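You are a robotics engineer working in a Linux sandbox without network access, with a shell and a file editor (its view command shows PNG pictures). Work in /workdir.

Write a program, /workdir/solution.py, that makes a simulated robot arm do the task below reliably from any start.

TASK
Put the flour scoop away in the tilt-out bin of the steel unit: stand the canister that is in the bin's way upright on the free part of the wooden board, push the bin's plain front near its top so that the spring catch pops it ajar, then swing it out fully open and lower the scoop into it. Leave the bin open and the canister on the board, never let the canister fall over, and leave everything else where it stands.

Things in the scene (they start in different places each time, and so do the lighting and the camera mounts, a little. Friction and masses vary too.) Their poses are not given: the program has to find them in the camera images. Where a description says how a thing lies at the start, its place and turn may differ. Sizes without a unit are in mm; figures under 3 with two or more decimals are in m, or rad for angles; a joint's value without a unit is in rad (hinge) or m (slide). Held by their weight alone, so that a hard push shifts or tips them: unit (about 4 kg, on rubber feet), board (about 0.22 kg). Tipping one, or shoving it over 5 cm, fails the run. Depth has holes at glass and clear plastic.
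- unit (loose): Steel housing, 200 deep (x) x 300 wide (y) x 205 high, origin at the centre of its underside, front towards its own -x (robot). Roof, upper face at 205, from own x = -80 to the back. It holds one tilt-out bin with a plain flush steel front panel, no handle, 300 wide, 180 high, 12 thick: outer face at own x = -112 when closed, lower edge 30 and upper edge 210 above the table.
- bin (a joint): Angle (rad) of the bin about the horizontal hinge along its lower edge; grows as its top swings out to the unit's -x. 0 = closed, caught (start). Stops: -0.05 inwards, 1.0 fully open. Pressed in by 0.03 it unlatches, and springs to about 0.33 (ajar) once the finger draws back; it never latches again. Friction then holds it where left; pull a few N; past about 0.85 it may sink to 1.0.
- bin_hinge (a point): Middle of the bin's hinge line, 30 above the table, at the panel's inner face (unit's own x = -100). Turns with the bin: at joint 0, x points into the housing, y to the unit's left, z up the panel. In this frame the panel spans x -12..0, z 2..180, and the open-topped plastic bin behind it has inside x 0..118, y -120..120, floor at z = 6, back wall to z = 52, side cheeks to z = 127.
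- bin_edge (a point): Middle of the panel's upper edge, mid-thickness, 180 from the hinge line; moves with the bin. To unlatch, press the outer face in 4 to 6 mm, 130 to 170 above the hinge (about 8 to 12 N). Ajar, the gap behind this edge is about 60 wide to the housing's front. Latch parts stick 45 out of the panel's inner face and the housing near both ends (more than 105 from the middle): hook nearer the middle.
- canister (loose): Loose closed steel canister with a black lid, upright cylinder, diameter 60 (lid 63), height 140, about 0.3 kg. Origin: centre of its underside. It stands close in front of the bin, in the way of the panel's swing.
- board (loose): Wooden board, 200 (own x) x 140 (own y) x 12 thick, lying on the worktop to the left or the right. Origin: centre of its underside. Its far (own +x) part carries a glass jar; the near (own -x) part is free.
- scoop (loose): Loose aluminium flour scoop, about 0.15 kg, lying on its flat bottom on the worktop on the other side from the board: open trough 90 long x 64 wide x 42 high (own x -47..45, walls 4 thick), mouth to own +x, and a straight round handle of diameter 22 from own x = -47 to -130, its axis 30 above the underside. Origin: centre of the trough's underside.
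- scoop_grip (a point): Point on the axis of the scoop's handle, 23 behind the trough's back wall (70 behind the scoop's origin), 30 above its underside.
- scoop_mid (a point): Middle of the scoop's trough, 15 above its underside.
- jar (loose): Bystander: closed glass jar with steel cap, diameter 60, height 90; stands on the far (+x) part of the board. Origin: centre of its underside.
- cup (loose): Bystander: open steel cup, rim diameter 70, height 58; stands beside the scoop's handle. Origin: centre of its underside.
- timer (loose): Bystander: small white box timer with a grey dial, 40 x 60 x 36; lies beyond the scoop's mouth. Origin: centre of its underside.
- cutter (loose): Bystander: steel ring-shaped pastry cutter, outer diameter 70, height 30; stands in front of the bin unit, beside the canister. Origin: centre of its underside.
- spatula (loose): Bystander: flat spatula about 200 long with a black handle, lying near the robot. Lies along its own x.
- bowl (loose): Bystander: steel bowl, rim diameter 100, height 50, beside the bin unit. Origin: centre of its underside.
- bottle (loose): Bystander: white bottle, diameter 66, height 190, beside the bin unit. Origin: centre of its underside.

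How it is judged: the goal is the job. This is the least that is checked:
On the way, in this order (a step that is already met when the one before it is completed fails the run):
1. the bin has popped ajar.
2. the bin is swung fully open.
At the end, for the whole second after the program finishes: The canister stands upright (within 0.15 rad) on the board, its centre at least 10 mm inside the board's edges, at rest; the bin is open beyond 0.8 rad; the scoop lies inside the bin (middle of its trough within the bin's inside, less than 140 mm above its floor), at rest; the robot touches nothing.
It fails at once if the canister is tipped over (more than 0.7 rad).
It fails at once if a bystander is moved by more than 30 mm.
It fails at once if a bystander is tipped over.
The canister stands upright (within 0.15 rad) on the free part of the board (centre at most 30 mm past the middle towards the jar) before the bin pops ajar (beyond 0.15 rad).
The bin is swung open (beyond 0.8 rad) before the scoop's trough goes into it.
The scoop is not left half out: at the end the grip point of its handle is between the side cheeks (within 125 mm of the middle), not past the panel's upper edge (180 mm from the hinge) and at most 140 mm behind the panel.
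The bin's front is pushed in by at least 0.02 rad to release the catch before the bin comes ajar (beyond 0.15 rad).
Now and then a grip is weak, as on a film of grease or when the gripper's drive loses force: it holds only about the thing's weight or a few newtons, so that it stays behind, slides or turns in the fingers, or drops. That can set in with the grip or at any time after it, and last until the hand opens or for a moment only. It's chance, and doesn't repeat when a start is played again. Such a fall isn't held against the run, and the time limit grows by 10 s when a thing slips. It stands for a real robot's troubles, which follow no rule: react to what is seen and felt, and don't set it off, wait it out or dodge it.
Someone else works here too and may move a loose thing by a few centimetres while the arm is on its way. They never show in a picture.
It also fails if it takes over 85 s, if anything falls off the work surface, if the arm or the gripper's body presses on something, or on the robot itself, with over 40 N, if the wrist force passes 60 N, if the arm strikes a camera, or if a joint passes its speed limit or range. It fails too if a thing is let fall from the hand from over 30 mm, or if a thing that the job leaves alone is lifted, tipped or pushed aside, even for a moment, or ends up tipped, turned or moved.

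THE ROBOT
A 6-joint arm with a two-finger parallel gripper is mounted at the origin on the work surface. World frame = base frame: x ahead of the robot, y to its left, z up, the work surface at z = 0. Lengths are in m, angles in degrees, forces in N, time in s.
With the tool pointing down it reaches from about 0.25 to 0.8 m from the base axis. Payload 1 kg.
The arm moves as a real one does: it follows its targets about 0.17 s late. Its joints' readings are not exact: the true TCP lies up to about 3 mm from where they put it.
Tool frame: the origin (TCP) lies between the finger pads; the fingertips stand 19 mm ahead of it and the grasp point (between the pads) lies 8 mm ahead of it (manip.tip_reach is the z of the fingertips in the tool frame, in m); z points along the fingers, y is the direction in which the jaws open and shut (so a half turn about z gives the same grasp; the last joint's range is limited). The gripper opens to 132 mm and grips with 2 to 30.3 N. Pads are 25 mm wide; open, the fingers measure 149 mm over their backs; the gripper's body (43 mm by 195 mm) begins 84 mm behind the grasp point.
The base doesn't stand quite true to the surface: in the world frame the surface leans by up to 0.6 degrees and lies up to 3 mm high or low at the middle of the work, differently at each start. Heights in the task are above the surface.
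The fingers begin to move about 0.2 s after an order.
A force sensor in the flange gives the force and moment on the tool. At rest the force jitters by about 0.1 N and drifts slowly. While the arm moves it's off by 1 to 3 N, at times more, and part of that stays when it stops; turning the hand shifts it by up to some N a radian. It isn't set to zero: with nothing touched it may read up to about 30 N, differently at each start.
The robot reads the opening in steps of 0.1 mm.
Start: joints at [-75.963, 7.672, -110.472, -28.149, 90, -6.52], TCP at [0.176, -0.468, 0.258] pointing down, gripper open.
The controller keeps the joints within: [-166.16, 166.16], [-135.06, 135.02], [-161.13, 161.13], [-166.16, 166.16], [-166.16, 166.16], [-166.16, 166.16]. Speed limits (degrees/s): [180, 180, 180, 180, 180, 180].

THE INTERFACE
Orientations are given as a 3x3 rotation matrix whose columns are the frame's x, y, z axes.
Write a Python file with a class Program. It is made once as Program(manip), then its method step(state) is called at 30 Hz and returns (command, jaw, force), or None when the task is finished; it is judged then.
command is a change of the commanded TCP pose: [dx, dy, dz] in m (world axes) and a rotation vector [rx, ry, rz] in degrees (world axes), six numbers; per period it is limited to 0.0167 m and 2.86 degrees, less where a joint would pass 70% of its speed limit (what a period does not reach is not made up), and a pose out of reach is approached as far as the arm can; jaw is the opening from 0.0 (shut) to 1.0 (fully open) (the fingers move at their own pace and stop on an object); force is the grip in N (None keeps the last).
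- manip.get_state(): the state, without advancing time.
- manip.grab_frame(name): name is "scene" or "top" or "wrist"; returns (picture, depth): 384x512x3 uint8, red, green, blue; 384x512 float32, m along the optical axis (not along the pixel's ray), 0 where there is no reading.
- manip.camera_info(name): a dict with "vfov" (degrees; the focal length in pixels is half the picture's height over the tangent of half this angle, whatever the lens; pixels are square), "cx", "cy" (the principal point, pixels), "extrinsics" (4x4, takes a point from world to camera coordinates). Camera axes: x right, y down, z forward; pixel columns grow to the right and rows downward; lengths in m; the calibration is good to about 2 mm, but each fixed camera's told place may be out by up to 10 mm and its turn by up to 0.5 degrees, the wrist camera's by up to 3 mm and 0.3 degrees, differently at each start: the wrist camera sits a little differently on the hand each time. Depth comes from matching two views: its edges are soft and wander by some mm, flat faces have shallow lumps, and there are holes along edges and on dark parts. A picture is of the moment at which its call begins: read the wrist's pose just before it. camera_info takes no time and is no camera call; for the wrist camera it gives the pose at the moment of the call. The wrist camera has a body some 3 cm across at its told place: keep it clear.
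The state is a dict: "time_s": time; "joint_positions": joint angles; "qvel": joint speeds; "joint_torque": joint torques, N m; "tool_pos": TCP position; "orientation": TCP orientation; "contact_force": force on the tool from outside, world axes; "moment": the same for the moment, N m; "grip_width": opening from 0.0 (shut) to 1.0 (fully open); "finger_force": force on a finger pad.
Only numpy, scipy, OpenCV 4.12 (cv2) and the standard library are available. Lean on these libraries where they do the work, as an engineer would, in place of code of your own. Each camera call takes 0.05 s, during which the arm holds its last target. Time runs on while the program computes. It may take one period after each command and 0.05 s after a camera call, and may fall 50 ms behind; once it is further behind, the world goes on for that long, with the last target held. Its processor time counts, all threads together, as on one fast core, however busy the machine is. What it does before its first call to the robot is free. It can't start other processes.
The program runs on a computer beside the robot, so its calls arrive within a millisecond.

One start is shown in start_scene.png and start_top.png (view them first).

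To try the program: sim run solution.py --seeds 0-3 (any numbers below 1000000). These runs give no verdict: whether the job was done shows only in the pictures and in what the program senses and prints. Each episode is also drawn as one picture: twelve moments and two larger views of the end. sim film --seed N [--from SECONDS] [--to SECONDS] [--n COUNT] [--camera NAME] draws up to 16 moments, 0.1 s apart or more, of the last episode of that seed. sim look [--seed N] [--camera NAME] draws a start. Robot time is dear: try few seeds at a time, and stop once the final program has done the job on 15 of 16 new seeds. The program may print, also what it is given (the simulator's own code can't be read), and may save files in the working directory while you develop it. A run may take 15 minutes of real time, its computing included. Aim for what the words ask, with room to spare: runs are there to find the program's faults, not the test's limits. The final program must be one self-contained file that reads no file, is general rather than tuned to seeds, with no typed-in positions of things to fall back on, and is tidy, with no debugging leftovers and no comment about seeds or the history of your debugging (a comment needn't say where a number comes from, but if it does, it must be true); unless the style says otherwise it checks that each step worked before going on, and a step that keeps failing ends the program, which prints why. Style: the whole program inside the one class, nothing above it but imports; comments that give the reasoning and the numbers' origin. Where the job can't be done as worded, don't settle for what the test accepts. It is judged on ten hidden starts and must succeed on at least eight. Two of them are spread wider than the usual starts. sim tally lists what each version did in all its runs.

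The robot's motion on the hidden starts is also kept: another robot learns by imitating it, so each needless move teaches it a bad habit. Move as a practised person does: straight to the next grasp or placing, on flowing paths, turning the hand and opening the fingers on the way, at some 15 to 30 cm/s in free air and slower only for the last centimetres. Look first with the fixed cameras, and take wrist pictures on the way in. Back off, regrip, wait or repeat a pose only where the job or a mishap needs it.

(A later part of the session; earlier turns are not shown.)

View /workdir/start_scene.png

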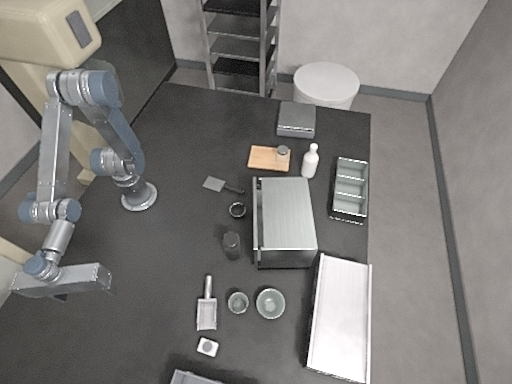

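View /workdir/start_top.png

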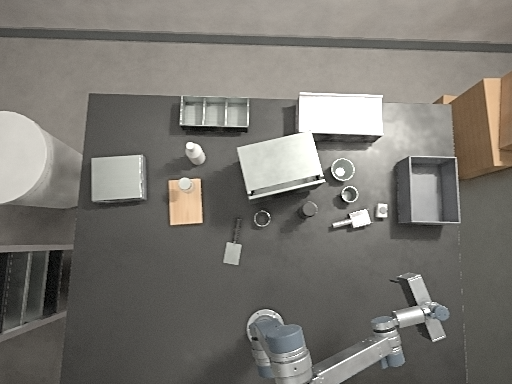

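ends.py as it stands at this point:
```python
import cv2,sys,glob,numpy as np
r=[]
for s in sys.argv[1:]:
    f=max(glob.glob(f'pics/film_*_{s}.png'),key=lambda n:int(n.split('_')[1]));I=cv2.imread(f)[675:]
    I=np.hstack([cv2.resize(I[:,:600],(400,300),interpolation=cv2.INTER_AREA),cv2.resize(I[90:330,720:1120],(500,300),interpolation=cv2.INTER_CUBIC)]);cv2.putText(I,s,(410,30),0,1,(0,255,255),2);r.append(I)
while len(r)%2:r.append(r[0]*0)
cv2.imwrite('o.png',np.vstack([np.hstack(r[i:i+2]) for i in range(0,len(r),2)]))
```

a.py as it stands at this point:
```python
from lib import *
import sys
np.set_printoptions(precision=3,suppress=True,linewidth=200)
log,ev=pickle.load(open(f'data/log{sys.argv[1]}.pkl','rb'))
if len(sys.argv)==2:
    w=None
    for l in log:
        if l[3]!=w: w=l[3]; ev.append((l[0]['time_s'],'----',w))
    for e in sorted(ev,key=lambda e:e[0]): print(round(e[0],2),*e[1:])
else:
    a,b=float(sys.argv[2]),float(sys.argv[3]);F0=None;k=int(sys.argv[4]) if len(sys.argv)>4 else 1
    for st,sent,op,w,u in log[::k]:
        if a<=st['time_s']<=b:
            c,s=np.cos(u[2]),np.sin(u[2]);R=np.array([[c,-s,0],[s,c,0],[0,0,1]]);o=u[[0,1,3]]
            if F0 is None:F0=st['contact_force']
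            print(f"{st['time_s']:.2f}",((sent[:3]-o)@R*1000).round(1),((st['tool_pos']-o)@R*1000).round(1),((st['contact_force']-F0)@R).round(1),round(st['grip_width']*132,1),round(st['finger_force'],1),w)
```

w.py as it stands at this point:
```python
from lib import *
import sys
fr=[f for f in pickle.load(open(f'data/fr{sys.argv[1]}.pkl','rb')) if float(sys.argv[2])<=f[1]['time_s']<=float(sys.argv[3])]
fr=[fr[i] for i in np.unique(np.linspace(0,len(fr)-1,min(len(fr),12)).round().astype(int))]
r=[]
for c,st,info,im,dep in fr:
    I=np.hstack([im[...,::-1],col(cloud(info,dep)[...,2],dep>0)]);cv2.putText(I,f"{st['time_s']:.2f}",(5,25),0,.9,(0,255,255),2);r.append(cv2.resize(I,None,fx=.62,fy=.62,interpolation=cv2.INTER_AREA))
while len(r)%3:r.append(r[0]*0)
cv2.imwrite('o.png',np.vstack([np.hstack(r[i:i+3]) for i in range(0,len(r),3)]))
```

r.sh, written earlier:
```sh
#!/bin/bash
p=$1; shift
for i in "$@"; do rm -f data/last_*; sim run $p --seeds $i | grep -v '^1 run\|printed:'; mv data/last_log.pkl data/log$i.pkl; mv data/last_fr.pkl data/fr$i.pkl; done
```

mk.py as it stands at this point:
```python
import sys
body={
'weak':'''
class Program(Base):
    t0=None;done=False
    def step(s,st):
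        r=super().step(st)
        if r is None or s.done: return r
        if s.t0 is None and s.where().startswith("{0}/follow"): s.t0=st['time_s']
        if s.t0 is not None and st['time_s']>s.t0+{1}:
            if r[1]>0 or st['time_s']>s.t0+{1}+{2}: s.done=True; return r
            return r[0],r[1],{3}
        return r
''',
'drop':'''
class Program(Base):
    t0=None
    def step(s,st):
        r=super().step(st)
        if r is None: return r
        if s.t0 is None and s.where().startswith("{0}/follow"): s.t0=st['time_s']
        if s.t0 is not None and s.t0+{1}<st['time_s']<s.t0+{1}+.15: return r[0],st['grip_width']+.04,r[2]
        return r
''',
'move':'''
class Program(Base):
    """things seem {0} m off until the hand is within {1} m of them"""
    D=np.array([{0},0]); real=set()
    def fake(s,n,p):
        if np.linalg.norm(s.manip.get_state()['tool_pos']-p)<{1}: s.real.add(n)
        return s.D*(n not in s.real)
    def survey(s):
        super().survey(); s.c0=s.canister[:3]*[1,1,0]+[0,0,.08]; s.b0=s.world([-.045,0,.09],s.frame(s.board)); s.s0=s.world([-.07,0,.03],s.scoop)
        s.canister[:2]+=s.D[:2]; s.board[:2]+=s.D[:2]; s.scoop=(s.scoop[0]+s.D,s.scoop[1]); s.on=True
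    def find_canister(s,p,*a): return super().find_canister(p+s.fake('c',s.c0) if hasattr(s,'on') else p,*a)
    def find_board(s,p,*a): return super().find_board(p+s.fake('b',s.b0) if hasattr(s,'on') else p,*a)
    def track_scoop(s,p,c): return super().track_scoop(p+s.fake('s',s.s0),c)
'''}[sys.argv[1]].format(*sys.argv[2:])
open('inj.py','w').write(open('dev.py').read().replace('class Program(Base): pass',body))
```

```bash
cd /workdir; python3 mk.py weak put_scoop 1.4 9 2;  ./r.sh inj.py 10 8| grep -v drawn
sed 's/class Program(Base): pass/class Program(Base):\n    def put_scoop(s):\n        print(s.unit);s.unit=s.unit+[.03,.02,0,0];s.map_obstacles(True);r=yield from super().put_scoop();print(s.unit);return r/' dev.py > inj.py; ./r.sh inj.py 21 | grep -v drawn; python3 ends.py 10 8 21; cat solution.py | sed -n 1,420p
```

View /workdir/o.png

```text
seed 10: ran (9.24 s, 0.16 s of it while the program computed)
  peaks (forces smoothed over 0.04 s; joint_speed as a share of its limit): {'wrist_N': 6.37, 'joint_speed': 0.2}
      7.9 s: the canister is set down
    Traceback (most recent call last):
      File "/workdir/inj.py", line 28, in step
        try: r=super().step(st)
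               ~~~~~~~~~~~~^^^^
      File "solution.py", line 72, in step
        next(self.job)
        ~~~~^^^^^^^^^^
      File "solution.py", line 83, in run
        yield from self.open_bin()
      File "solution.py", line 973, in open_bin
        outcome = yield from self.pop_bin(leave, depth)
                  ^^^^^^^^^^^^^^^^^^^^^^^^^^^^^^^^^^^^^
      File "solution.py", line 899, in pop_bin
        goal, start, baseline, unchecked = goal_now(), self.pose.copy(), None, ["wrist", "top"] * (leave[2] > 0)
                                                                               ~~~~~~~~~~~~~~~~~^~~~~~~~~~~~~~~~
    TypeError: can't multiply sequence by non-int of type 'numpy.bool'
seed 8: ran (9.12 s, 0.21 s of it while the program computed)
  peaks (forces smoothed over 0.04 s; joint_speed as a share of its limit): {'wrist_N': 9.72, 'joint_speed': 0.2}
      7.8 s: the canister is set down
    Traceback (most recent call last):
      File "/workdir/inj.py", line 28, in step
        try: r=super().step(st)
               ~~~~~~~~~~~~^^^^
      File "solution.py", line 72, in step
        next(self.job)
        ~~~~^^^^^^^^^^
      File "solution.py", line 83, in run
        yield from self.open_bin()
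      File "solution.py", line 973, in open_bin
        outcome = yield from self.pop_bin(leave, depth)
                  ^^^^^^^^^^^^^^^^^^^^^^^^^^^^^^^^^^^^^
      File "solution.py", line 899, in pop_bin
        goal, start, baseline, unchecked = goal_now(), self.pose.copy(), None, ["wrist", "top"] * (leave[2] > 0)
                                                                               ~~~~~~~~~~~~~~~~~^~~~~~~~~~~~~~~~
    TypeError: can't multiply sequence by non-int of type 'numpy.bool'
seed 21: ran (8.0 s, 0.2 s of it while the program computed)
  peaks (forces smoothed over 0.04 s; joint_speed as a share of its limit): {'wrist_N': 5.98, 'joint_speed': 0.21}
      6.7 s: the canister is set down
    Traceback (most recent call last):
      File "/workdir/inj.py", line 28, in step
        try: r=super().step(st)
               ~~~~~~~~~~~~^^^^
      File "solution.py", line 72, in step
        next(self.job)
        ~~~~^^^^^^^^^^
      File "solution.py", line 83, in run
        yield from self.open_bin()
      File "solution.py", line 973, in open_bin
        outcome = yield from self.pop_bin(leave, depth)
                  ^^^^^^^^^^^^^^^^^^^^^^^^^^^^^^^^^^^^^
      File "solution.py", line 899, in pop_bin
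        goal, start, baseline, unchecked = goal_now(), self.pose.copy(), None, ["wrist", "top"] * (leave[2] > 0)
                                                                               ~~~~~~~~~~~~~~~~~^~~~~~~~~~~~~~~~
    TypeError: can't multiply sequence by non-int of type 'numpy.bool'
import cv2
import numpy as np
from scipy.optimize import least_squares
from scipy.spatial.transform import Rotation


class Program:
    """Clears the canister away, pops and opens the tilt-out bin, and lays the scoop in it.

    The top camera gives the layout and a map of obstacles; the wrist camera corrects each
    target on the way in, as the top camera may be 2 cm out and things may be moved. The job
    is a generator that yields once per control period. Lengths are in m, angles in rad.

    A hand pose is (x, y, z, yaw, roll, lean): yaw is the heading of the wrist camera's side,
    roll turns about that heading, and a positive lean points the fingers towards it.
    A thing's spot is (x, y, yaw, z of its underside).
    """

    # The arm's links, fitted to its joint and TCP readings.
    SHOULDER, UPPER_ARM, FOREARM, WRIST, SIDE_STEP, TOOL = 0.25078, 0.36287, 0.33133, 0.15616, 0.05676, 0.1966
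    DOWN = np.diag([1.0, -1.0, -1.0])
    UP = np.array([0.0, 0.0, 1.0])
    FULL_JAW = 0.132
    GRIP = 30.0                # N; all that is gripped is metal
    CRUISE = 0.27              # m/s in free air
    ACCEL = 0.8                # m/s2
    TURN_ARM = 0.21            # m of path that a radian of turn counts as: 74 degrees/s at cruise
    LEAN = np.radians(15)      # keeps the wrist camera and the fingers' shanks off the panel
    TRIES = 4

    # The obstacle map covers the arm's reach ahead of the base, in layers up to the unit's top.
    MAP_CORNER, MAP_CELL, MAP_SHAPE = np.array([0.15, -0.8]), 0.005, (160, 320)
    LAYERS = np.arange(0.02, 0.2201, 0.01)

    # Boxes (centre, half size) of the bin in the hinge's frame: panel, floor, cheeks.
    BIN = np.array([[[-0.002, 0.0, 0.091], [0.002, 0.150, 0.089]],
                    [[0.059, 0.0, 0.004], [0.059, 0.120, 0.002]],
                    [[0.030, 0.122, 0.064], [0.030, 0.002, 0.063]],
                    [[0.030, -0.122, 0.064], [0.030, 0.002, 0.063]]])
    # The same for the scoop's trough in its own frame: floor, back, sides.
    TROUGH = np.array([[[0.0, 0.0, 0.002], [0.045, 0.032, 0.002]],
                       [[-0.045, 0.0, 0.021], [0.002, 0.032, 0.021]],
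                       [[0.0, 0.030, 0.018], [0.045, 0.002, 0.018]],
                       [[0.0, -0.030, 0.018], [0.045, 0.002, 0.018]]])
    # Its outermost points; the tips of the side walls overhang the mouth by some 5 mm.
    SCOOP_HULL = np.array([[x, y, z] for x in (-0.047, 0.0, 0.05) for y in (-0.032, 0.032) for z in (0.0, 0.042)]
                          + [[0.05, 0.0, 0.0], [-0.13, 0.0, 0.019], [-0.13, 0.0, 0.041]])
    SCOOP_OPENING = 0.042      # 10 mm on each side of the handle; the cup stands close by

    def __init__(self, manip):
        cv2.setNumThreads(1)
        self.manip = manip
        self.state = None
        self.pose = self.sent = None       # the pose wanted, and the one commanded so far
        self.opening, self.force = self.FULL_JAW, self.GRIP
        self.forces = []
        self.last_look = -1.0
        self.unit = self.board = self.canister = self.scoop = None
        self.bin_angle = 0.0
        self.clutter = self.field = None
        self.unit_from_top, self.top_error = None, np.zeros(2)
        self.shift, self.held, self.wrist_info = np.zeros(6), None, None
        self.job = self.run()

    def step(self, state):
        self.state = state
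        self.forces.append(state["contact_force"])
        if self.pose is None:
            self.pose = self.pose_of(state["tool_pos"], state["orientation"])
            self.sent = self.pose.copy()
        try:
            next(self.job)
        except StopIteration:
            return None
        except RuntimeError as reason:
            print(f"Stopped: {reason}")
            return None
        return self.command(), self.opening / self.FULL_JAW, self.force

    def run(self):
        self.survey()
        yield from self.move_canister()
        yield from self.open_bin()
        yield from self.stow_scoop()
        self.say("done")

    def say(self, text):
        print(f"{self.now():5.1f} s: {text}")

    def now(self):
        return self.manip.get_state()["time_s"]

    # ------------------------------------------------------------------ geometry

    @staticmethod
    def about(axis, angle):
        return Rotation.from_euler(axis, angle).as_matrix()

    @staticmethod
    def lattice(*axes):
        return np.stack(np.meshgrid(*axes, indexing="ij"), -1).reshape(-1, len(axes)).astype(float)

    @staticmethod
    def local(points, frame):
        return (points - frame[0]) @ frame[1]

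    @staticmethod
    def world(points, frame):
        return np.asarray(points) @ frame[1].T + frame[0]

    def frame(self, spot):
        """(origin, axes) of a thing standing at a spot."""
        return spot[[0, 1, 3]], self.about("z", spot[2])

    def level_axes(self, forward):
        """Axes with x along a direction and y level."""
        side = np.cross(self.UP, forward)
        side /= np.linalg.norm(side)
        return np.column_stack([forward, side, np.cross(forward, side)])

    def bin_frame(self, angle):
        unit = self.frame(self.unit)
        return self.world([-0.100, 0.0, 0.030], unit), unit[1] @ self.about("y", -angle)

    def axes(self, poses):
        return Rotation.from_euler("ZXY", poses[..., 3:] * [1, 1, -1]).as_matrix() @ self.DOWN

    def pose_of(self, position, axes):
        """Hand pose(s), with the yaw wound to lie within a half turn of the arm's own heading,
        so that interpolating between poses never runs the last joint through its stop."""
        angles = Rotation.from_matrix(axes @ self.DOWN).as_euler("ZXY") * [1, 1, -1]
        poses = np.concatenate([position, angles], -1)
        joints = self.arm(np.atleast_2d(poses))[0].reshape(poses.shape)
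        poses[..., 3] += 2 * np.pi * np.round((joints[..., 0] - joints[..., 5] - poses[..., 3]) / (2 * np.pi))
        return poses

    def hand_at(self, point, tool_point, yaw, lean):
        """The hand pose that puts a point of the tool on a point of the world."""
        axes = self.axes(np.array([0, 0, 0, yaw, 0, lean]))
        return self.pose_of(point - axes @ tool_point, axes)

    def arm(self, poses):
        """Inverse kinematics, elbow up: the joint angles, and points along forearm and wrist."""
        axes = self.axes(poses)
        z = axes[:, :, 2]
        centre = poses[:, :3] - self.TOOL * z
        q1 = np.arctan2(centre[:, 1], centre[:, 0]) - np.arcsin(self.SIDE_STEP / np.hypot(*centre[:, :2].T))
        out = np.c_[np.cos(q1), np.sin(q1), 0 * q1]
        side = np.c_[-np.sin(q1), np.cos(q1), 0 * q1]
        link = np.cross(z, side)
        link /= np.linalg.norm(link, axis=1, keepdims=True)
        knuckle = centre - self.WRIST * link
        r, h = (knuckle * out).sum(1), knuckle[:, 2] - self.SHOULDER
        a, b = self.UPPER_ARM, self.FOREARM
        bend = np.arccos(np.clip((r * r + h * h - a * a - b * b) / (2 * a * b), -1, 1))
        q2 = np.arctan2(r, h) - np.arctan2(b * np.sin(bend), a + b * np.cos(bend))
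        q4 = np.arctan2((link * out).sum(1), link[:, 2]) - q2 - bend
        q5 = np.pi - np.arccos((z * side).sum(1))
        q6 = -np.arctan2((axes[:, :, 1] * link).sum(1), (axes[:, :, 0] * link).sum(1))
        elbow = a * np.sin(q2)[:, None] * out + (self.SHOULDER + a * np.cos(q2))[:, None] * self.UP
        housing = knuckle - 0.03 * side
        links = np.stack([centre + 0.04 * z, centre, (centre + knuckle) / 2, housing, (3 * housing + elbow) / 4], 1)
        return np.c_[q1, q2, -bend, q4, q5, q6], links

    # ------------------------------------------------------------------ seeing

    def unproject(self, info, depth, stride=1):
        focal = depth.shape[0] / 2 / np.tan(np.radians(info["vfov"]) / 2)
        u = (np.arange(0, depth.shape[1], stride, dtype=np.float32) - info["cx"]) / focal
        v = (np.arange(0, depth.shape[0], stride, dtype=np.float32) - info["cy"]) / focal
        d = depth[::stride, ::stride]
        to_world = np.linalg.inv(info["extrinsics"])
        return np.dstack([d * u, d * v[:, None], d]) @ to_world[:3, :3].T + to_world[:3, 3]

    def look_top(self):
        """Points, with z the height above the worktop, and their colours; the arm is left out."""
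        info = self.manip.camera_info("top")
        shots = [self.manip.grab_frame("top") for _ in range(2)]    # two, to thin the noise
        depths = np.array([depth for _, depth in shots])
        count = (depths > 0).sum(0)
        points = self.unproject(info, depths.sum(0) / np.maximum(count, 1))
        arm = cv2.dilate(((points[..., 2] > 0.245) & (count > 0)).astype(np.uint8), np.ones((7, 7)))
        cell = (points[..., :2] - self.MAP_CORNER) / self.MAP_CELL
        keep = (count > 0) & (arm == 0) & (points[..., 2] > -0.04) & ((cell > 0) & (cell < self.MAP_SHAPE)).all(-1)
        points, colours = points[keep], shots[0][0][keep].astype(float)
        sample = points[::9]
        design, plane = np.c_[sample[:, :2], np.ones(len(sample))], np.array([0, 0, np.median(sample[:, 2])])
        for band in (0.02, 0.01, 0.006):
            flat = np.abs(sample[:, 2] - design @ plane) < band
            plane = np.linalg.lstsq(design[flat], sample[flat, 2], rcond=None)[0]
        points[:, 2] -= points[:, :2] @ plane[:2] + plane[2]
        return points, colours

    def look_wrist(self):
        """World points and their colours, without the fingers, and the tool's frame at that moment."""
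        state, info = self.manip.get_state(), self.manip.camera_info("wrist")
        picture, depth = self.manip.grab_frame("wrist")
        self.last_look, self.wrist_info = state["time_s"], info
        tool = state["tool_pos"], state["orientation"]
        points, depth = self.unproject(info, depth, 2), depth[::2, ::2]
        x, y, z = np.moveaxis(self.local(points, tool), -1, 0)
        beyond_pad = np.abs(y) - state["grip_width"] * self.FULL_JAW / 2
        finger = (np.abs(x) < 0.017) & (beyond_pad > -0.002) & (beyond_pad < 0.014) & (z < 0.02)
        hand = (finger | (z < -0.066) & (np.abs(x) < 0.03)) & (depth > 0)
        # Soft depth edges smear between near and far things: drop the steepest pixels.
        box = np.ones((3, 3))
        jump = cv2.dilate(depth, box) - cv2.erode(np.where(depth > 0, depth, 9).astype(np.float32), box)
        keep = (depth > 0) & (jump < 0.04) & (cv2.dilate(hand.astype(np.uint8), box, iterations=3) == 0)
        return points[keep], picture[::2, ::2][keep].astype(float), tool

    def match(self, points, votes, shape, size, guess, reach, turns, cell, hidden=0.0):
        """Slides and turns an outline over a plan view of the points.

        Each point votes +1 (part of the thing), -1 (not) or 0, in one or more columns; shape(x, y) is
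        positive on the thing and negative around it, within the half extents `size`. Unseen places count
        for nothing, which draws the outline towards what is seen: `hidden` (0..1) takes that pull away
        for a thing that is partly out of sight. Returns (x, y, yaw), the share of the outline that was
        seen, and how well that share agrees (-1..1).
        """
        nx, ny = np.ceil(np.array(size) / cell).astype(int)
        kernel = shape(*np.meshgrid(np.arange(-nx, nx + 1) * cell, np.arange(-ny, ny + 1) * cell)).astype(np.float32)
        slide = int(reach / cell)
        half = int(np.hypot(nx + slide, ny + slide)) + 1
        n = 2 * half + 1
        index = np.rint((points[:, :2] - guess[:2]) / cell).astype(int) + half
        inside = ((index >= 0) & (index < n)).all(1)
        index, votes = index[inside] @ [1, n], np.atleast_2d(votes[inside].T)
        total, count = (cv2.GaussianBlur(np.dstack([np.bincount(index, w, n * n).reshape(n, n) for w in weights]).astype(np.float32),
                                         (3, 3), 0.6) for weights in (votes, np.abs(votes)))
        plan = total / np.maximum(count, 0.15)
        # Where an edge is out of sight the score is flat: a slight pull keeps the guess there.
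        steps = np.arange(-slide, slide + 1) / slide
        pull = 0.004 * np.abs(kernel).sum() * np.hypot(*np.meshgrid(steps, steps))
        best = None
        for turn in turns:
            axes = self.about("z", guess[2] + turn)[:2, :2]
            warp = np.c_[axes, half - axes @ [nx + slide, ny + slide]]
            view = cv2.warpAffine(plan, warp, (2 * (nx + slide) + 1, 2 * (ny + slide) + 1),
                                  flags=cv2.INTER_LINEAR | cv2.WARP_INVERSE_MAP)
            scores = cv2.matchTemplate(view, kernel, cv2.TM_CCORR) - pull
            if hidden:
                scores -= hidden * cv2.matchTemplate(np.abs(view), np.abs(kernel), cv2.TM_CCORR)
            _, score, _, (i, j) = cv2.minMaxLoc(scores)
            if best is None or score > best[0]:
                spot = np.r_[guess[:2] + axes @ [i - slide, j - slide] * cell, guess[2] + turn]
                best = score, spot, view[j:j + 2 * ny + 1, i:i + 2 * nx + 1] * kernel
        _, spot, fit = best
        seen = np.abs(fit[kernel > 0]).sum() / kernel[kernel > 0].sum()
        return spot, seen, fit.sum() / max(np.abs(fit).sum(), 1e-6)

    def level(self, points, spot, where, nominal, band=0.012):
        """Adds z to a matched (x, y, yaw), from a face of the thing that is `nominal` above its underside."""
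        x, y, z = self.local(points, self.frame(np.r_[spot, 0])).T
        z = z[where(x, y) & (np.abs(z - nominal) < band)]
        return np.r_[spot, np.median(z) - nominal] if len(z) > 8 else None

    def find_unit(self, points, guess, reach, turns, cell):
        """The closed unit, by its roof and the panel's upper edge with the slit between them."""
        def shape(x, y):
            across = np.abs(y) < 0.150
            panel = across & (x > -0.112) & (x < -0.100)
            roof = across & (x > -0.080) & (x < 0.100)
            slit = (np.abs(y) < 0.100) & (x > -0.098) & (x < -0.082)
            return 3.0 * panel + 0.5 * roof - slit - (~across | (x < -0.112) | (x > 0.100))
        z = points[:, 2]
        spot, seen, agree = self.match(points, 1.0 * (z > 0.19) - (z < 0.17), shape, (0.135, 0.175), guess, reach, turns, cell)
        if seen < 0.15 or agree < 0.7:
            return None
        return self.level(points, spot, lambda x, y: (np.abs(x + 0.106) < 0.004) & (np.abs(y) < 0.14), 0.210, 0.02)

    def track_unit(self, points):
        """Corrects the closed unit's spot from a wrist picture of the panel's upper part."""
        x, y, z = self.local(points, self.frame(self.unit)).T
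        high = (np.abs(x + 0.112) < 0.06) & (z > 0.165) & (z < 0.23)
        xh, strip = x[high], np.rint(y[high] / 0.01)
        front = [(np.percentile(xh[strip == k], 20), 0.01 * k) for k in range(-12, 13) if (strip == k).sum() > 15]
        if len(front) < 10:
            return
        dx, dy, x0, y0 = cv2.fitLine(np.float32(front), cv2.DIST_L1, 0, 1e-4, 1e-4).ravel()
        behind = x - x0 - (y - y0) * dx / dy
        edge = high & (behind > 0.003) & (behind < 0.010)
        if edge.sum() < 100 or abs(dx / dy) > 0.25:
            return
        top = np.median(z[edge])
        if abs(top - 0.210) > 0.015:
            return
        # An end of the face tells where the middle is, unless it is only the picture's border.
        span = np.sort(y[(z > top - 0.055) & (np.abs(behind) < 0.004)])
        span = max(np.split(span, np.flatnonzero(np.diff(span) > 0.006) + 1), key=len)
        middles = [end - 0.150 * side for side, end in ((-1, span[0]), (1, span[-1])) if self.in_view(
            self.world([x0 + (end - y0) * dx / dy, end + 0.012 * side, top - 0.045], self.frame(self.unit)))]
        middle = np.mean(middles) if middles and abs(np.mean(middles)) < 0.06 else 0.0
        face = self.world([x0 + (middle - y0) * dx / dy, middle, top - 0.210], self.frame(self.unit))
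        yaw = self.unit[2] - np.arctan(dx / dy)
        self.unit = np.insert(face + self.about("z", yaw) @ [0.112, 0, 0], 2, yaw)

    def in_view(self, point):
        """Whether a point lay inside the last wrist picture."""
        x, y, z = self.wrist_info["extrinsics"][:3] @ np.r_[point, 1]
        half_height = z * np.tan(np.radians(self.wrist_info["vfov"]) / 2)
        return abs(y) < 0.96 * half_height and abs(x) < 0.96 * half_height * 4 / 3

    def find_canister(self, points, guess, reach, cell, stands_on=0.0):
        """The upright canister, by its lid."""
        def shape(x, y):
            r = np.hypot(x, y)
            return 1.0 * (r < 0.030) - ((r > 0.030) & (r < 0.044))
        over = points[:, 2] - stands_on - 0.140
        votes = 1.0 * (np.abs(over) < 0.016) - (over > 0.02) - (over < -0.11)       # its own side abstains
        spot, seen, agree = self.match(points, votes, shape, (0.044, 0.044), guess, reach, [0], cell)
        if seen < 0.6 or agree < 0.6:
            return None
        return self.level(points, spot, lambda x, y: np.hypot(x, y) < 0.02, 0.140, 0.03)

    @staticmethod
    def wooden(colours):
        """Clearly more red than blue: all else on the worktop is grey."""
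        return colours[:, 0] - colours[:, 2] > 0.07 * colours.sum(1) + 5

    def find_board(self, points, colours, guess, reach, turns, cell):
        """The board, by its colour."""
        def shape(x, y):
            return np.where((np.abs(x) < 0.100) & (np.abs(y) < 0.070), 1.0, -1.0)
        wood = self.wooden(colours)
        votes = np.where(wood, 1.0, -1.0) * (points[:, 2] < 0.025)
        spot, seen, agree = self.match(points, votes, shape, (0.120, 0.090), guess, reach, turns, cell, 0.75)
        if seen < 0.3 or agree < 0.65:
            return None
        return self.level(points[wood], spot, lambda x, y: (np.abs(x) < 0.09) & (np.abs(y) < 0.06), 0.012, 0.015)

    def find_scoop(self, points, colours, guess, reach, turns, cell):
        """(x, y, yaw) of the scoop lying on the worktop: its handle and walls stand up, and all of it is
        brighter than the worktop around it (the spatula, much like it in plan, has a black handle)."""
        def shape(x, y):
            y = np.abs(y)
            handle = (x > -0.130) & (x < -0.047) & (y < 0.011)
            trough = (x > -0.049) & (x < 0.048) & (y < 0.034)
            hollow = trough & (x > -0.040) & (y < 0.022)
            near = ((x < -0.047) & (y < 0.029) | (x > -0.062) & (y < 0.048)) & (x < 0.06)
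            return np.dstack([np.select([handle, hollow, trough, near], weights)
                              for weights in ([1.5, -0.3, 0.7, -0.7], [1.5, 0.5, 0.5, -0.5])])
        z, grey = points[:, 2], colours.mean(1)
        flat = np.abs(z - np.median(z[np.abs(z) < 0.012])) < 0.006
        tile = np.clip((points[:, :2] + 1) / 0.04, 0, 49).astype(int) @ [50, 1]
        total, count = (cv2.blur(np.bincount(tile, w, 2500).reshape(50, 50), (5, 5)) for w in (grey * flat, 1.0 * flat))
        worktop = (total / np.maximum(count, 1e-3)).ravel()[tile]
        votes = np.clip(np.c_[(z - 0.014) / 0.008, (grey - worktop - 25) / 15], -1, 1) * (z < 0.07)[:, None]
        spot, seen, agree = self.match(points, votes, shape, (0.142, 0.048), guess, reach, turns, cell)
        return spot if seen > 0.45 and agree > 0.45 else None

    def measure_bin(self, points):
        """The bin's angle, from the part of the panel near its upper edge; None if out of sight."""
        x, y, z = self.local(points, self.bin_frame(0.0)).T
        angle, radius = np.arctan2(-x, z), np.hypot(x, z)
        angle = angle[(np.abs(y) < 0.09) & (radius > 0.165) & (radius < 0.186) & (angle > -0.04) & (angle < 1.15)]
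        if len(angle) < 150:
            return None
        # The least angle in the cluster is the inner face's.
        return np.percentile(angle[np.abs(angle - np.median(angle)) < 0.1], 15)

    @staticmethod
    def box_distance(points, boxes):
        return np.linalg.norm(np.maximum(np.abs(points[..., None, :] - boxes[:, 0]) - boxes[:, 1], 0), axis=-1).min(-1)

    def track_open_bin(self, points):
        """Whether the points show the open bin somewhere else than thought; if so the unit's spot is corrected."""
        x, y, z = self.local(points, self.bin_frame(self.bin_angle)).T
        points = points[(np.abs(x - 0.01) < 0.045) & (np.abs(y) < 0.14) & (np.abs(z - 0.09) < 0.085)
                        & (points[:, 2] > self.unit[3] + 0.04)]
        if len(points) < 4000:
            return False
        own, unit = self.local(points[::len(points) // 150], self.frame(self.unit)), self.frame(self.unit)
        hinge, tilt = np.array([-0.100, 0.0, 0.030]), self.about("y", -self.bin_angle)

        def misfit(moves):
            seen = (own - moves[:, None] * [1, 1, 0]) @ self.about("z", moves[:, 2])
            return np.minimum(self.box_distance((seen - hinge) @ tilt, self.BIN), 0.01).mean(1)

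        present = misfit(np.zeros((1, 3)))[0]
        if present < 0.005:
            return False
        moves = self.lattice(np.arange(-0.05, 0.051, 0.005), np.arange(-0.045, 0.046, 0.015), np.radians([0, -5, 5]))
        scores = misfit(moves) + np.abs(moves) @ [0.002, 0.005, 0.002]
        if scores.min() > 0.4 * present:
            return False
        x, y, turn = moves[scores.argmin()]
        self.unit = np.insert(self.world([x, y, 0], unit), 2, self.unit[2] + turn)
        return True

    def scoop_distance(self, points):
        """Distance of points, given in the scoop's frame, from its surface."""
        trough = self.box_distance(points, self.TROUGH)
        radial = np.hypot(points[..., 1], points[..., 2] - 0.030) - 0.011
        return np.minimum(trough, np.hypot(radial, np.maximum(np.abs(points[..., 0] + 0.0885) - 0.0415, 0)))

    def fit_scoop(self, points, frame, pivot, free, steps=8):
        """Moves the scoop's frame onto the points, along those of (three turns about the pivot, three
        shifts) that are listed in `free`. Returns the frame and the share of points that lie on it."""
        points = points[::max(len(points) // 250, 1)]

        def moved(values):
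            change = np.zeros(6)
            change[free] = values
            turn = cv2.Rodrigues(20 * change[:3])[0]                   # turns are counted as arcs at 50 mm
            return pivot + turn @ (frame[0] - pivot) + change[3:], turn @ frame[1]

        def misfit(values):
            return np.r_[self.scoop_distance(self.local(points, moved(values))), 0.2 * values]

        fit = least_squares(misfit, np.zeros(len(free)), loss="cauchy", f_scale=0.003, x_scale=0.01, max_nfev=steps)
        return moved(fit.x), np.mean(fit.fun[:len(points)] < 0.004)

    def settle_scoop(self, points, frame, free):
        """Refines a rough frame of the lying scoop on the points around it; None if they do not bear it out."""
        points = points[np.linalg.norm(points - self.world([-0.04, 0, 0.02], frame), axis=1) < 0.11]
        own = self.local(points, frame)
        lowest = self.world(self.SCOOP_HULL, frame)[:, 2].min()
        points = points[(self.scoop_distance(own) < 0.010) & (points[:, 2] > lowest + 0.012)]
        if len(points) < 150:
            return None
```

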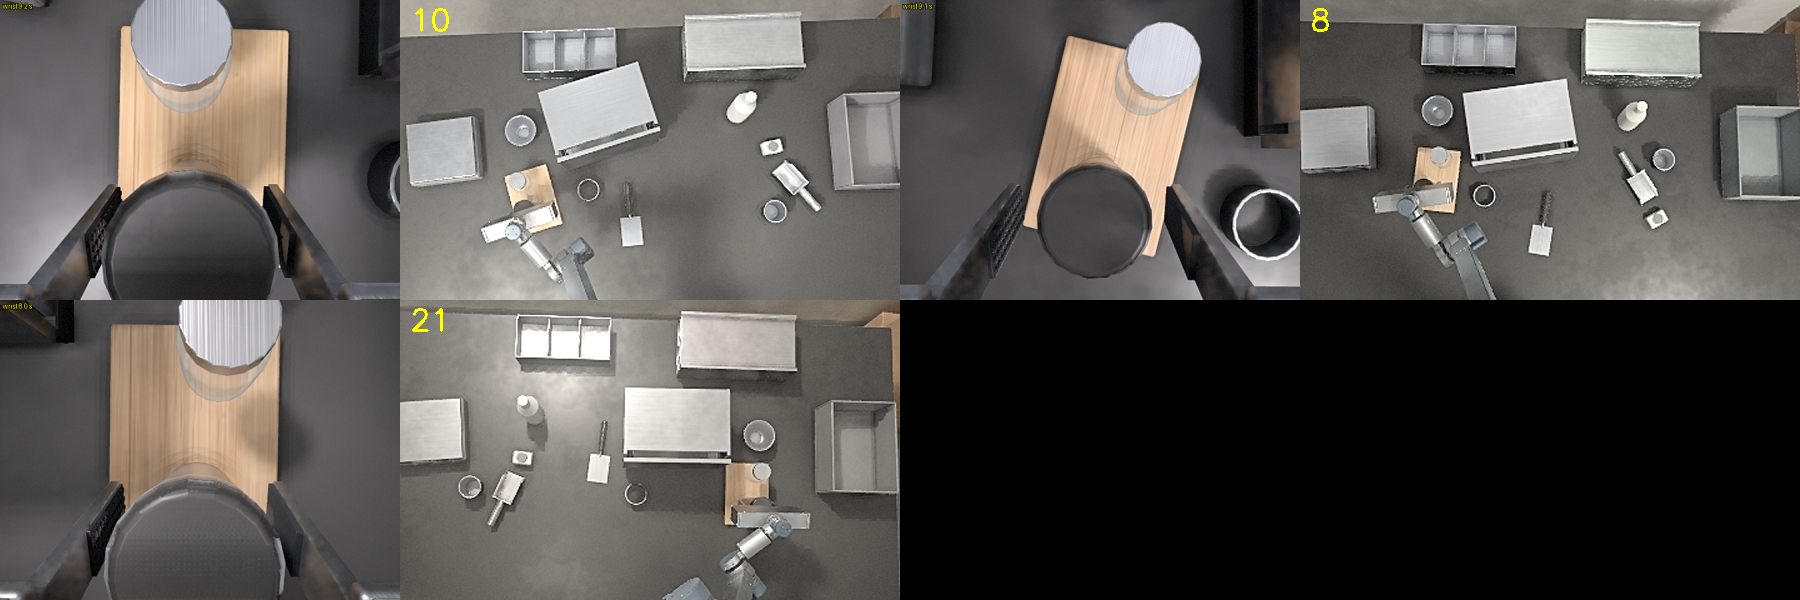

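```bash
cd /workdir; python3 a.py 8 4.0 8 3; python3 w.py 8 3.2 8
```

View /workdir/o.png

```text
4.06 [-198.5  -15.2   77.4] [-198.5  -16.1   84.8] [0. 0. 0.] 132.0 0.0 pick_canister/set_jaw/wait
4.16 [-198.5  -15.2   77.4] [-199.3  -15.8   80. ] [ 0.7 -0.6  0.2] 132.0 0.0 pick_canister/set_jaw/wait
4.26 [-198.5  -15.2   77.4] [-199.5  -15.8   78.7] [ 0.9 -0.2  0.5] 129.2 0.0 pick_canister/set_jaw/wait
4.36 [-198.5  -15.2   77.4] [-199.4  -15.8   78.5] [ 1.2 -0.6  0.6] 109.6 0.0 pick_canister/set_jaw
4.46 [-198.5  -15.2   77.4] [-199.5  -15.6   78.3] [ 1.2 -0.5  1.2] 86.0 0.0 pick_canister/set_jaw
4.56 [-198.5  -15.2   77.4] [-199.1  -15.6   78.3] [1.1 0.1 1.1] 61.8 0.0 pick_canister/set_jaw
4.66 [-198.5  -15.2   79.9] [-198.9  -15.5   78.3] [-0.5 -0.4  1.8] 59.3 30.0 put_canister/follow
4.76 [-198.5  -15.2   90.2] [-198.8  -15.5   78.3] [ 0.7 -0.1  1.1] 59.3 30.0 put_canister/follow
4.86 [-198.5  -15.2  106. ] [-199.6  -15.2   80.3] [ 1.6 -1.  -0.9] 59.3 11.4 put_canister/follow
4.96 [-198.5  -15.2  122. ] [-198.7  -15.4   91.6] [-0.7  1.5 -1.5] 59.3 11.3 put_canister/follow
5.06 [-198.4  -14.3  137.6] [-198.3  -15.5  106.6] [ 0.6 -0.3 -1. ] 59.3 11.3 put_canister/follow
5.16 [-197.2   -4.   147.1] [-198.8  -15.3  121.9] [ 2.1 -1.7 -1.6] 59.4 11.3 put_canister/follow
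5.26 [-194.8   16.7  151.8] [-198.2  -11.9  135.9] [ 0.2 -1.2 -4.6] 59.6 30.0 put_canister/follow
5.41 [-190.8   50.5  158.3] [-196.1    8.4  147.6] [ 1.  -1.5 -3.1] 59.6 30.0 put_canister/follow
5.51 [-187.7   77.3  171.9] [-194.6   26.9  150.8] [ 0.4 -2.6 -5. ] 59.6 30.0 put_canister/follow
5.61 [-184.5  104.1  186.7] [-192.2   51.6  157.7] [ 0.2 -5.1 -4.4] 59.6 30.0 put_canister/follow
5.71 [-181.4  130.9  199.1] [-188.6   78.2  170.3] [ 0.3 -1.8 -5.4] 59.6 30.0 put_canister/follow
5.81 [-177.2  164.3  205.5] [-184.8  105.   184.6] [ 2.6 -0.3 -2.7] 59.6 30.0 put_canister/follow
5.96 [-173.1  188.2  206.9] [-180.1  141.1  199.5] [ 1.6 -1.9 -4.4] 59.6 30.0 put_canister/follow
6.06 [-169.2  212.9  206.9] [-177.1  164.5  205.5] [-0.3 -2.8 -3.5] 59.6 30.0 put_canister/follow
6.21 [-164.7  246.7  206.5] [-171.3  200.8  208.1] [-0.3  0.8 -2.4] 59.6 30.0 put_canister/follow
6.31 [-161.2  274.4  205.3] [-168.7  221.7  207.7] [ 1.3 -0.5 -4. ] 59.6 30.0 put_canister/follow
6.41 [-158.6  295.1  200.1] [-165.   247.6  207.3] [ 1.5 -2.3 -3.1] 59.6 30.0 put_canister/follow
6.56 [-154.3  305.6  185.9] [-160.3  282.9  204.1] [ 1.4  0.3 -4.1] 59.6 30.0 put_canister/follow
6.66 [-151.3  305.8  169.7] [-158.4  296.3  197. ] [-0.3 -0.  -2.5] 59.6 30.0 put_canister/follow
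6.76 [-149.8  305.8  156.2] [-155.2  303.   185. ] [ 1.6  1.  -2.7] 59.6 30.0 put_canister/follow
6.86 [-149.2  305.8  150.4] [-152.9  304.7  169.7] [ 0.2 -1.8 -2.9] 59.6 30.0 put_canister/follow
6.96 [-149.   305.8  148.4] [-151.3  305.3  158.1] [ 0.6 -0.5 -3.2] 59.6 30.0 put_canister/follow
7.06 [-149.   305.8  146.4] [-150.2  305.7  152.6] [ 0.8 -0.4 -4.6] 59.6 30.0 put_canister/follow
7.16 [-149.   305.8  144.4] [-149.4  305.9  150.4] [ 0.7 -1.  -3.4] 59.6 30.0 put_canister/follow
7.26 [-149.   305.8  142.5] [-148.8  306.1  148.6] [ 0.7 -1.1 -4.5] 59.6 30.0 put_canister/follow
7.36 [-149.   305.8  141. ] [-148.5  306.2  146.7] [ 0.2 -1.3 -3.2] 59.6 30.0 put_canister/follow
7.46 [-147.5  306.3  145.9] [-147.5  306.3  145.9] [-0.1 -2.9  4.6] 59.6 30.0 put_canister/set_jaw/wait
7.56 [-147.5  306.3  145.9] [-147.1  306.4  145.9] [-0.7 -3.   8.3] 59.6 30.0 put_canister/set_jaw/wait
7.66 [-147.5  306.3  145.9] [-147.1  306.4  145.9] [-0.9 -2.1 10.3] 59.6 30.0 put_canister/set_jaw/wait
7.76 [-147.5  306.3  145.9] [-148.2  305.9  144.2] [ 0.9 -0.   0.9] 74.6 0.0 put_canister/set_jaw
```

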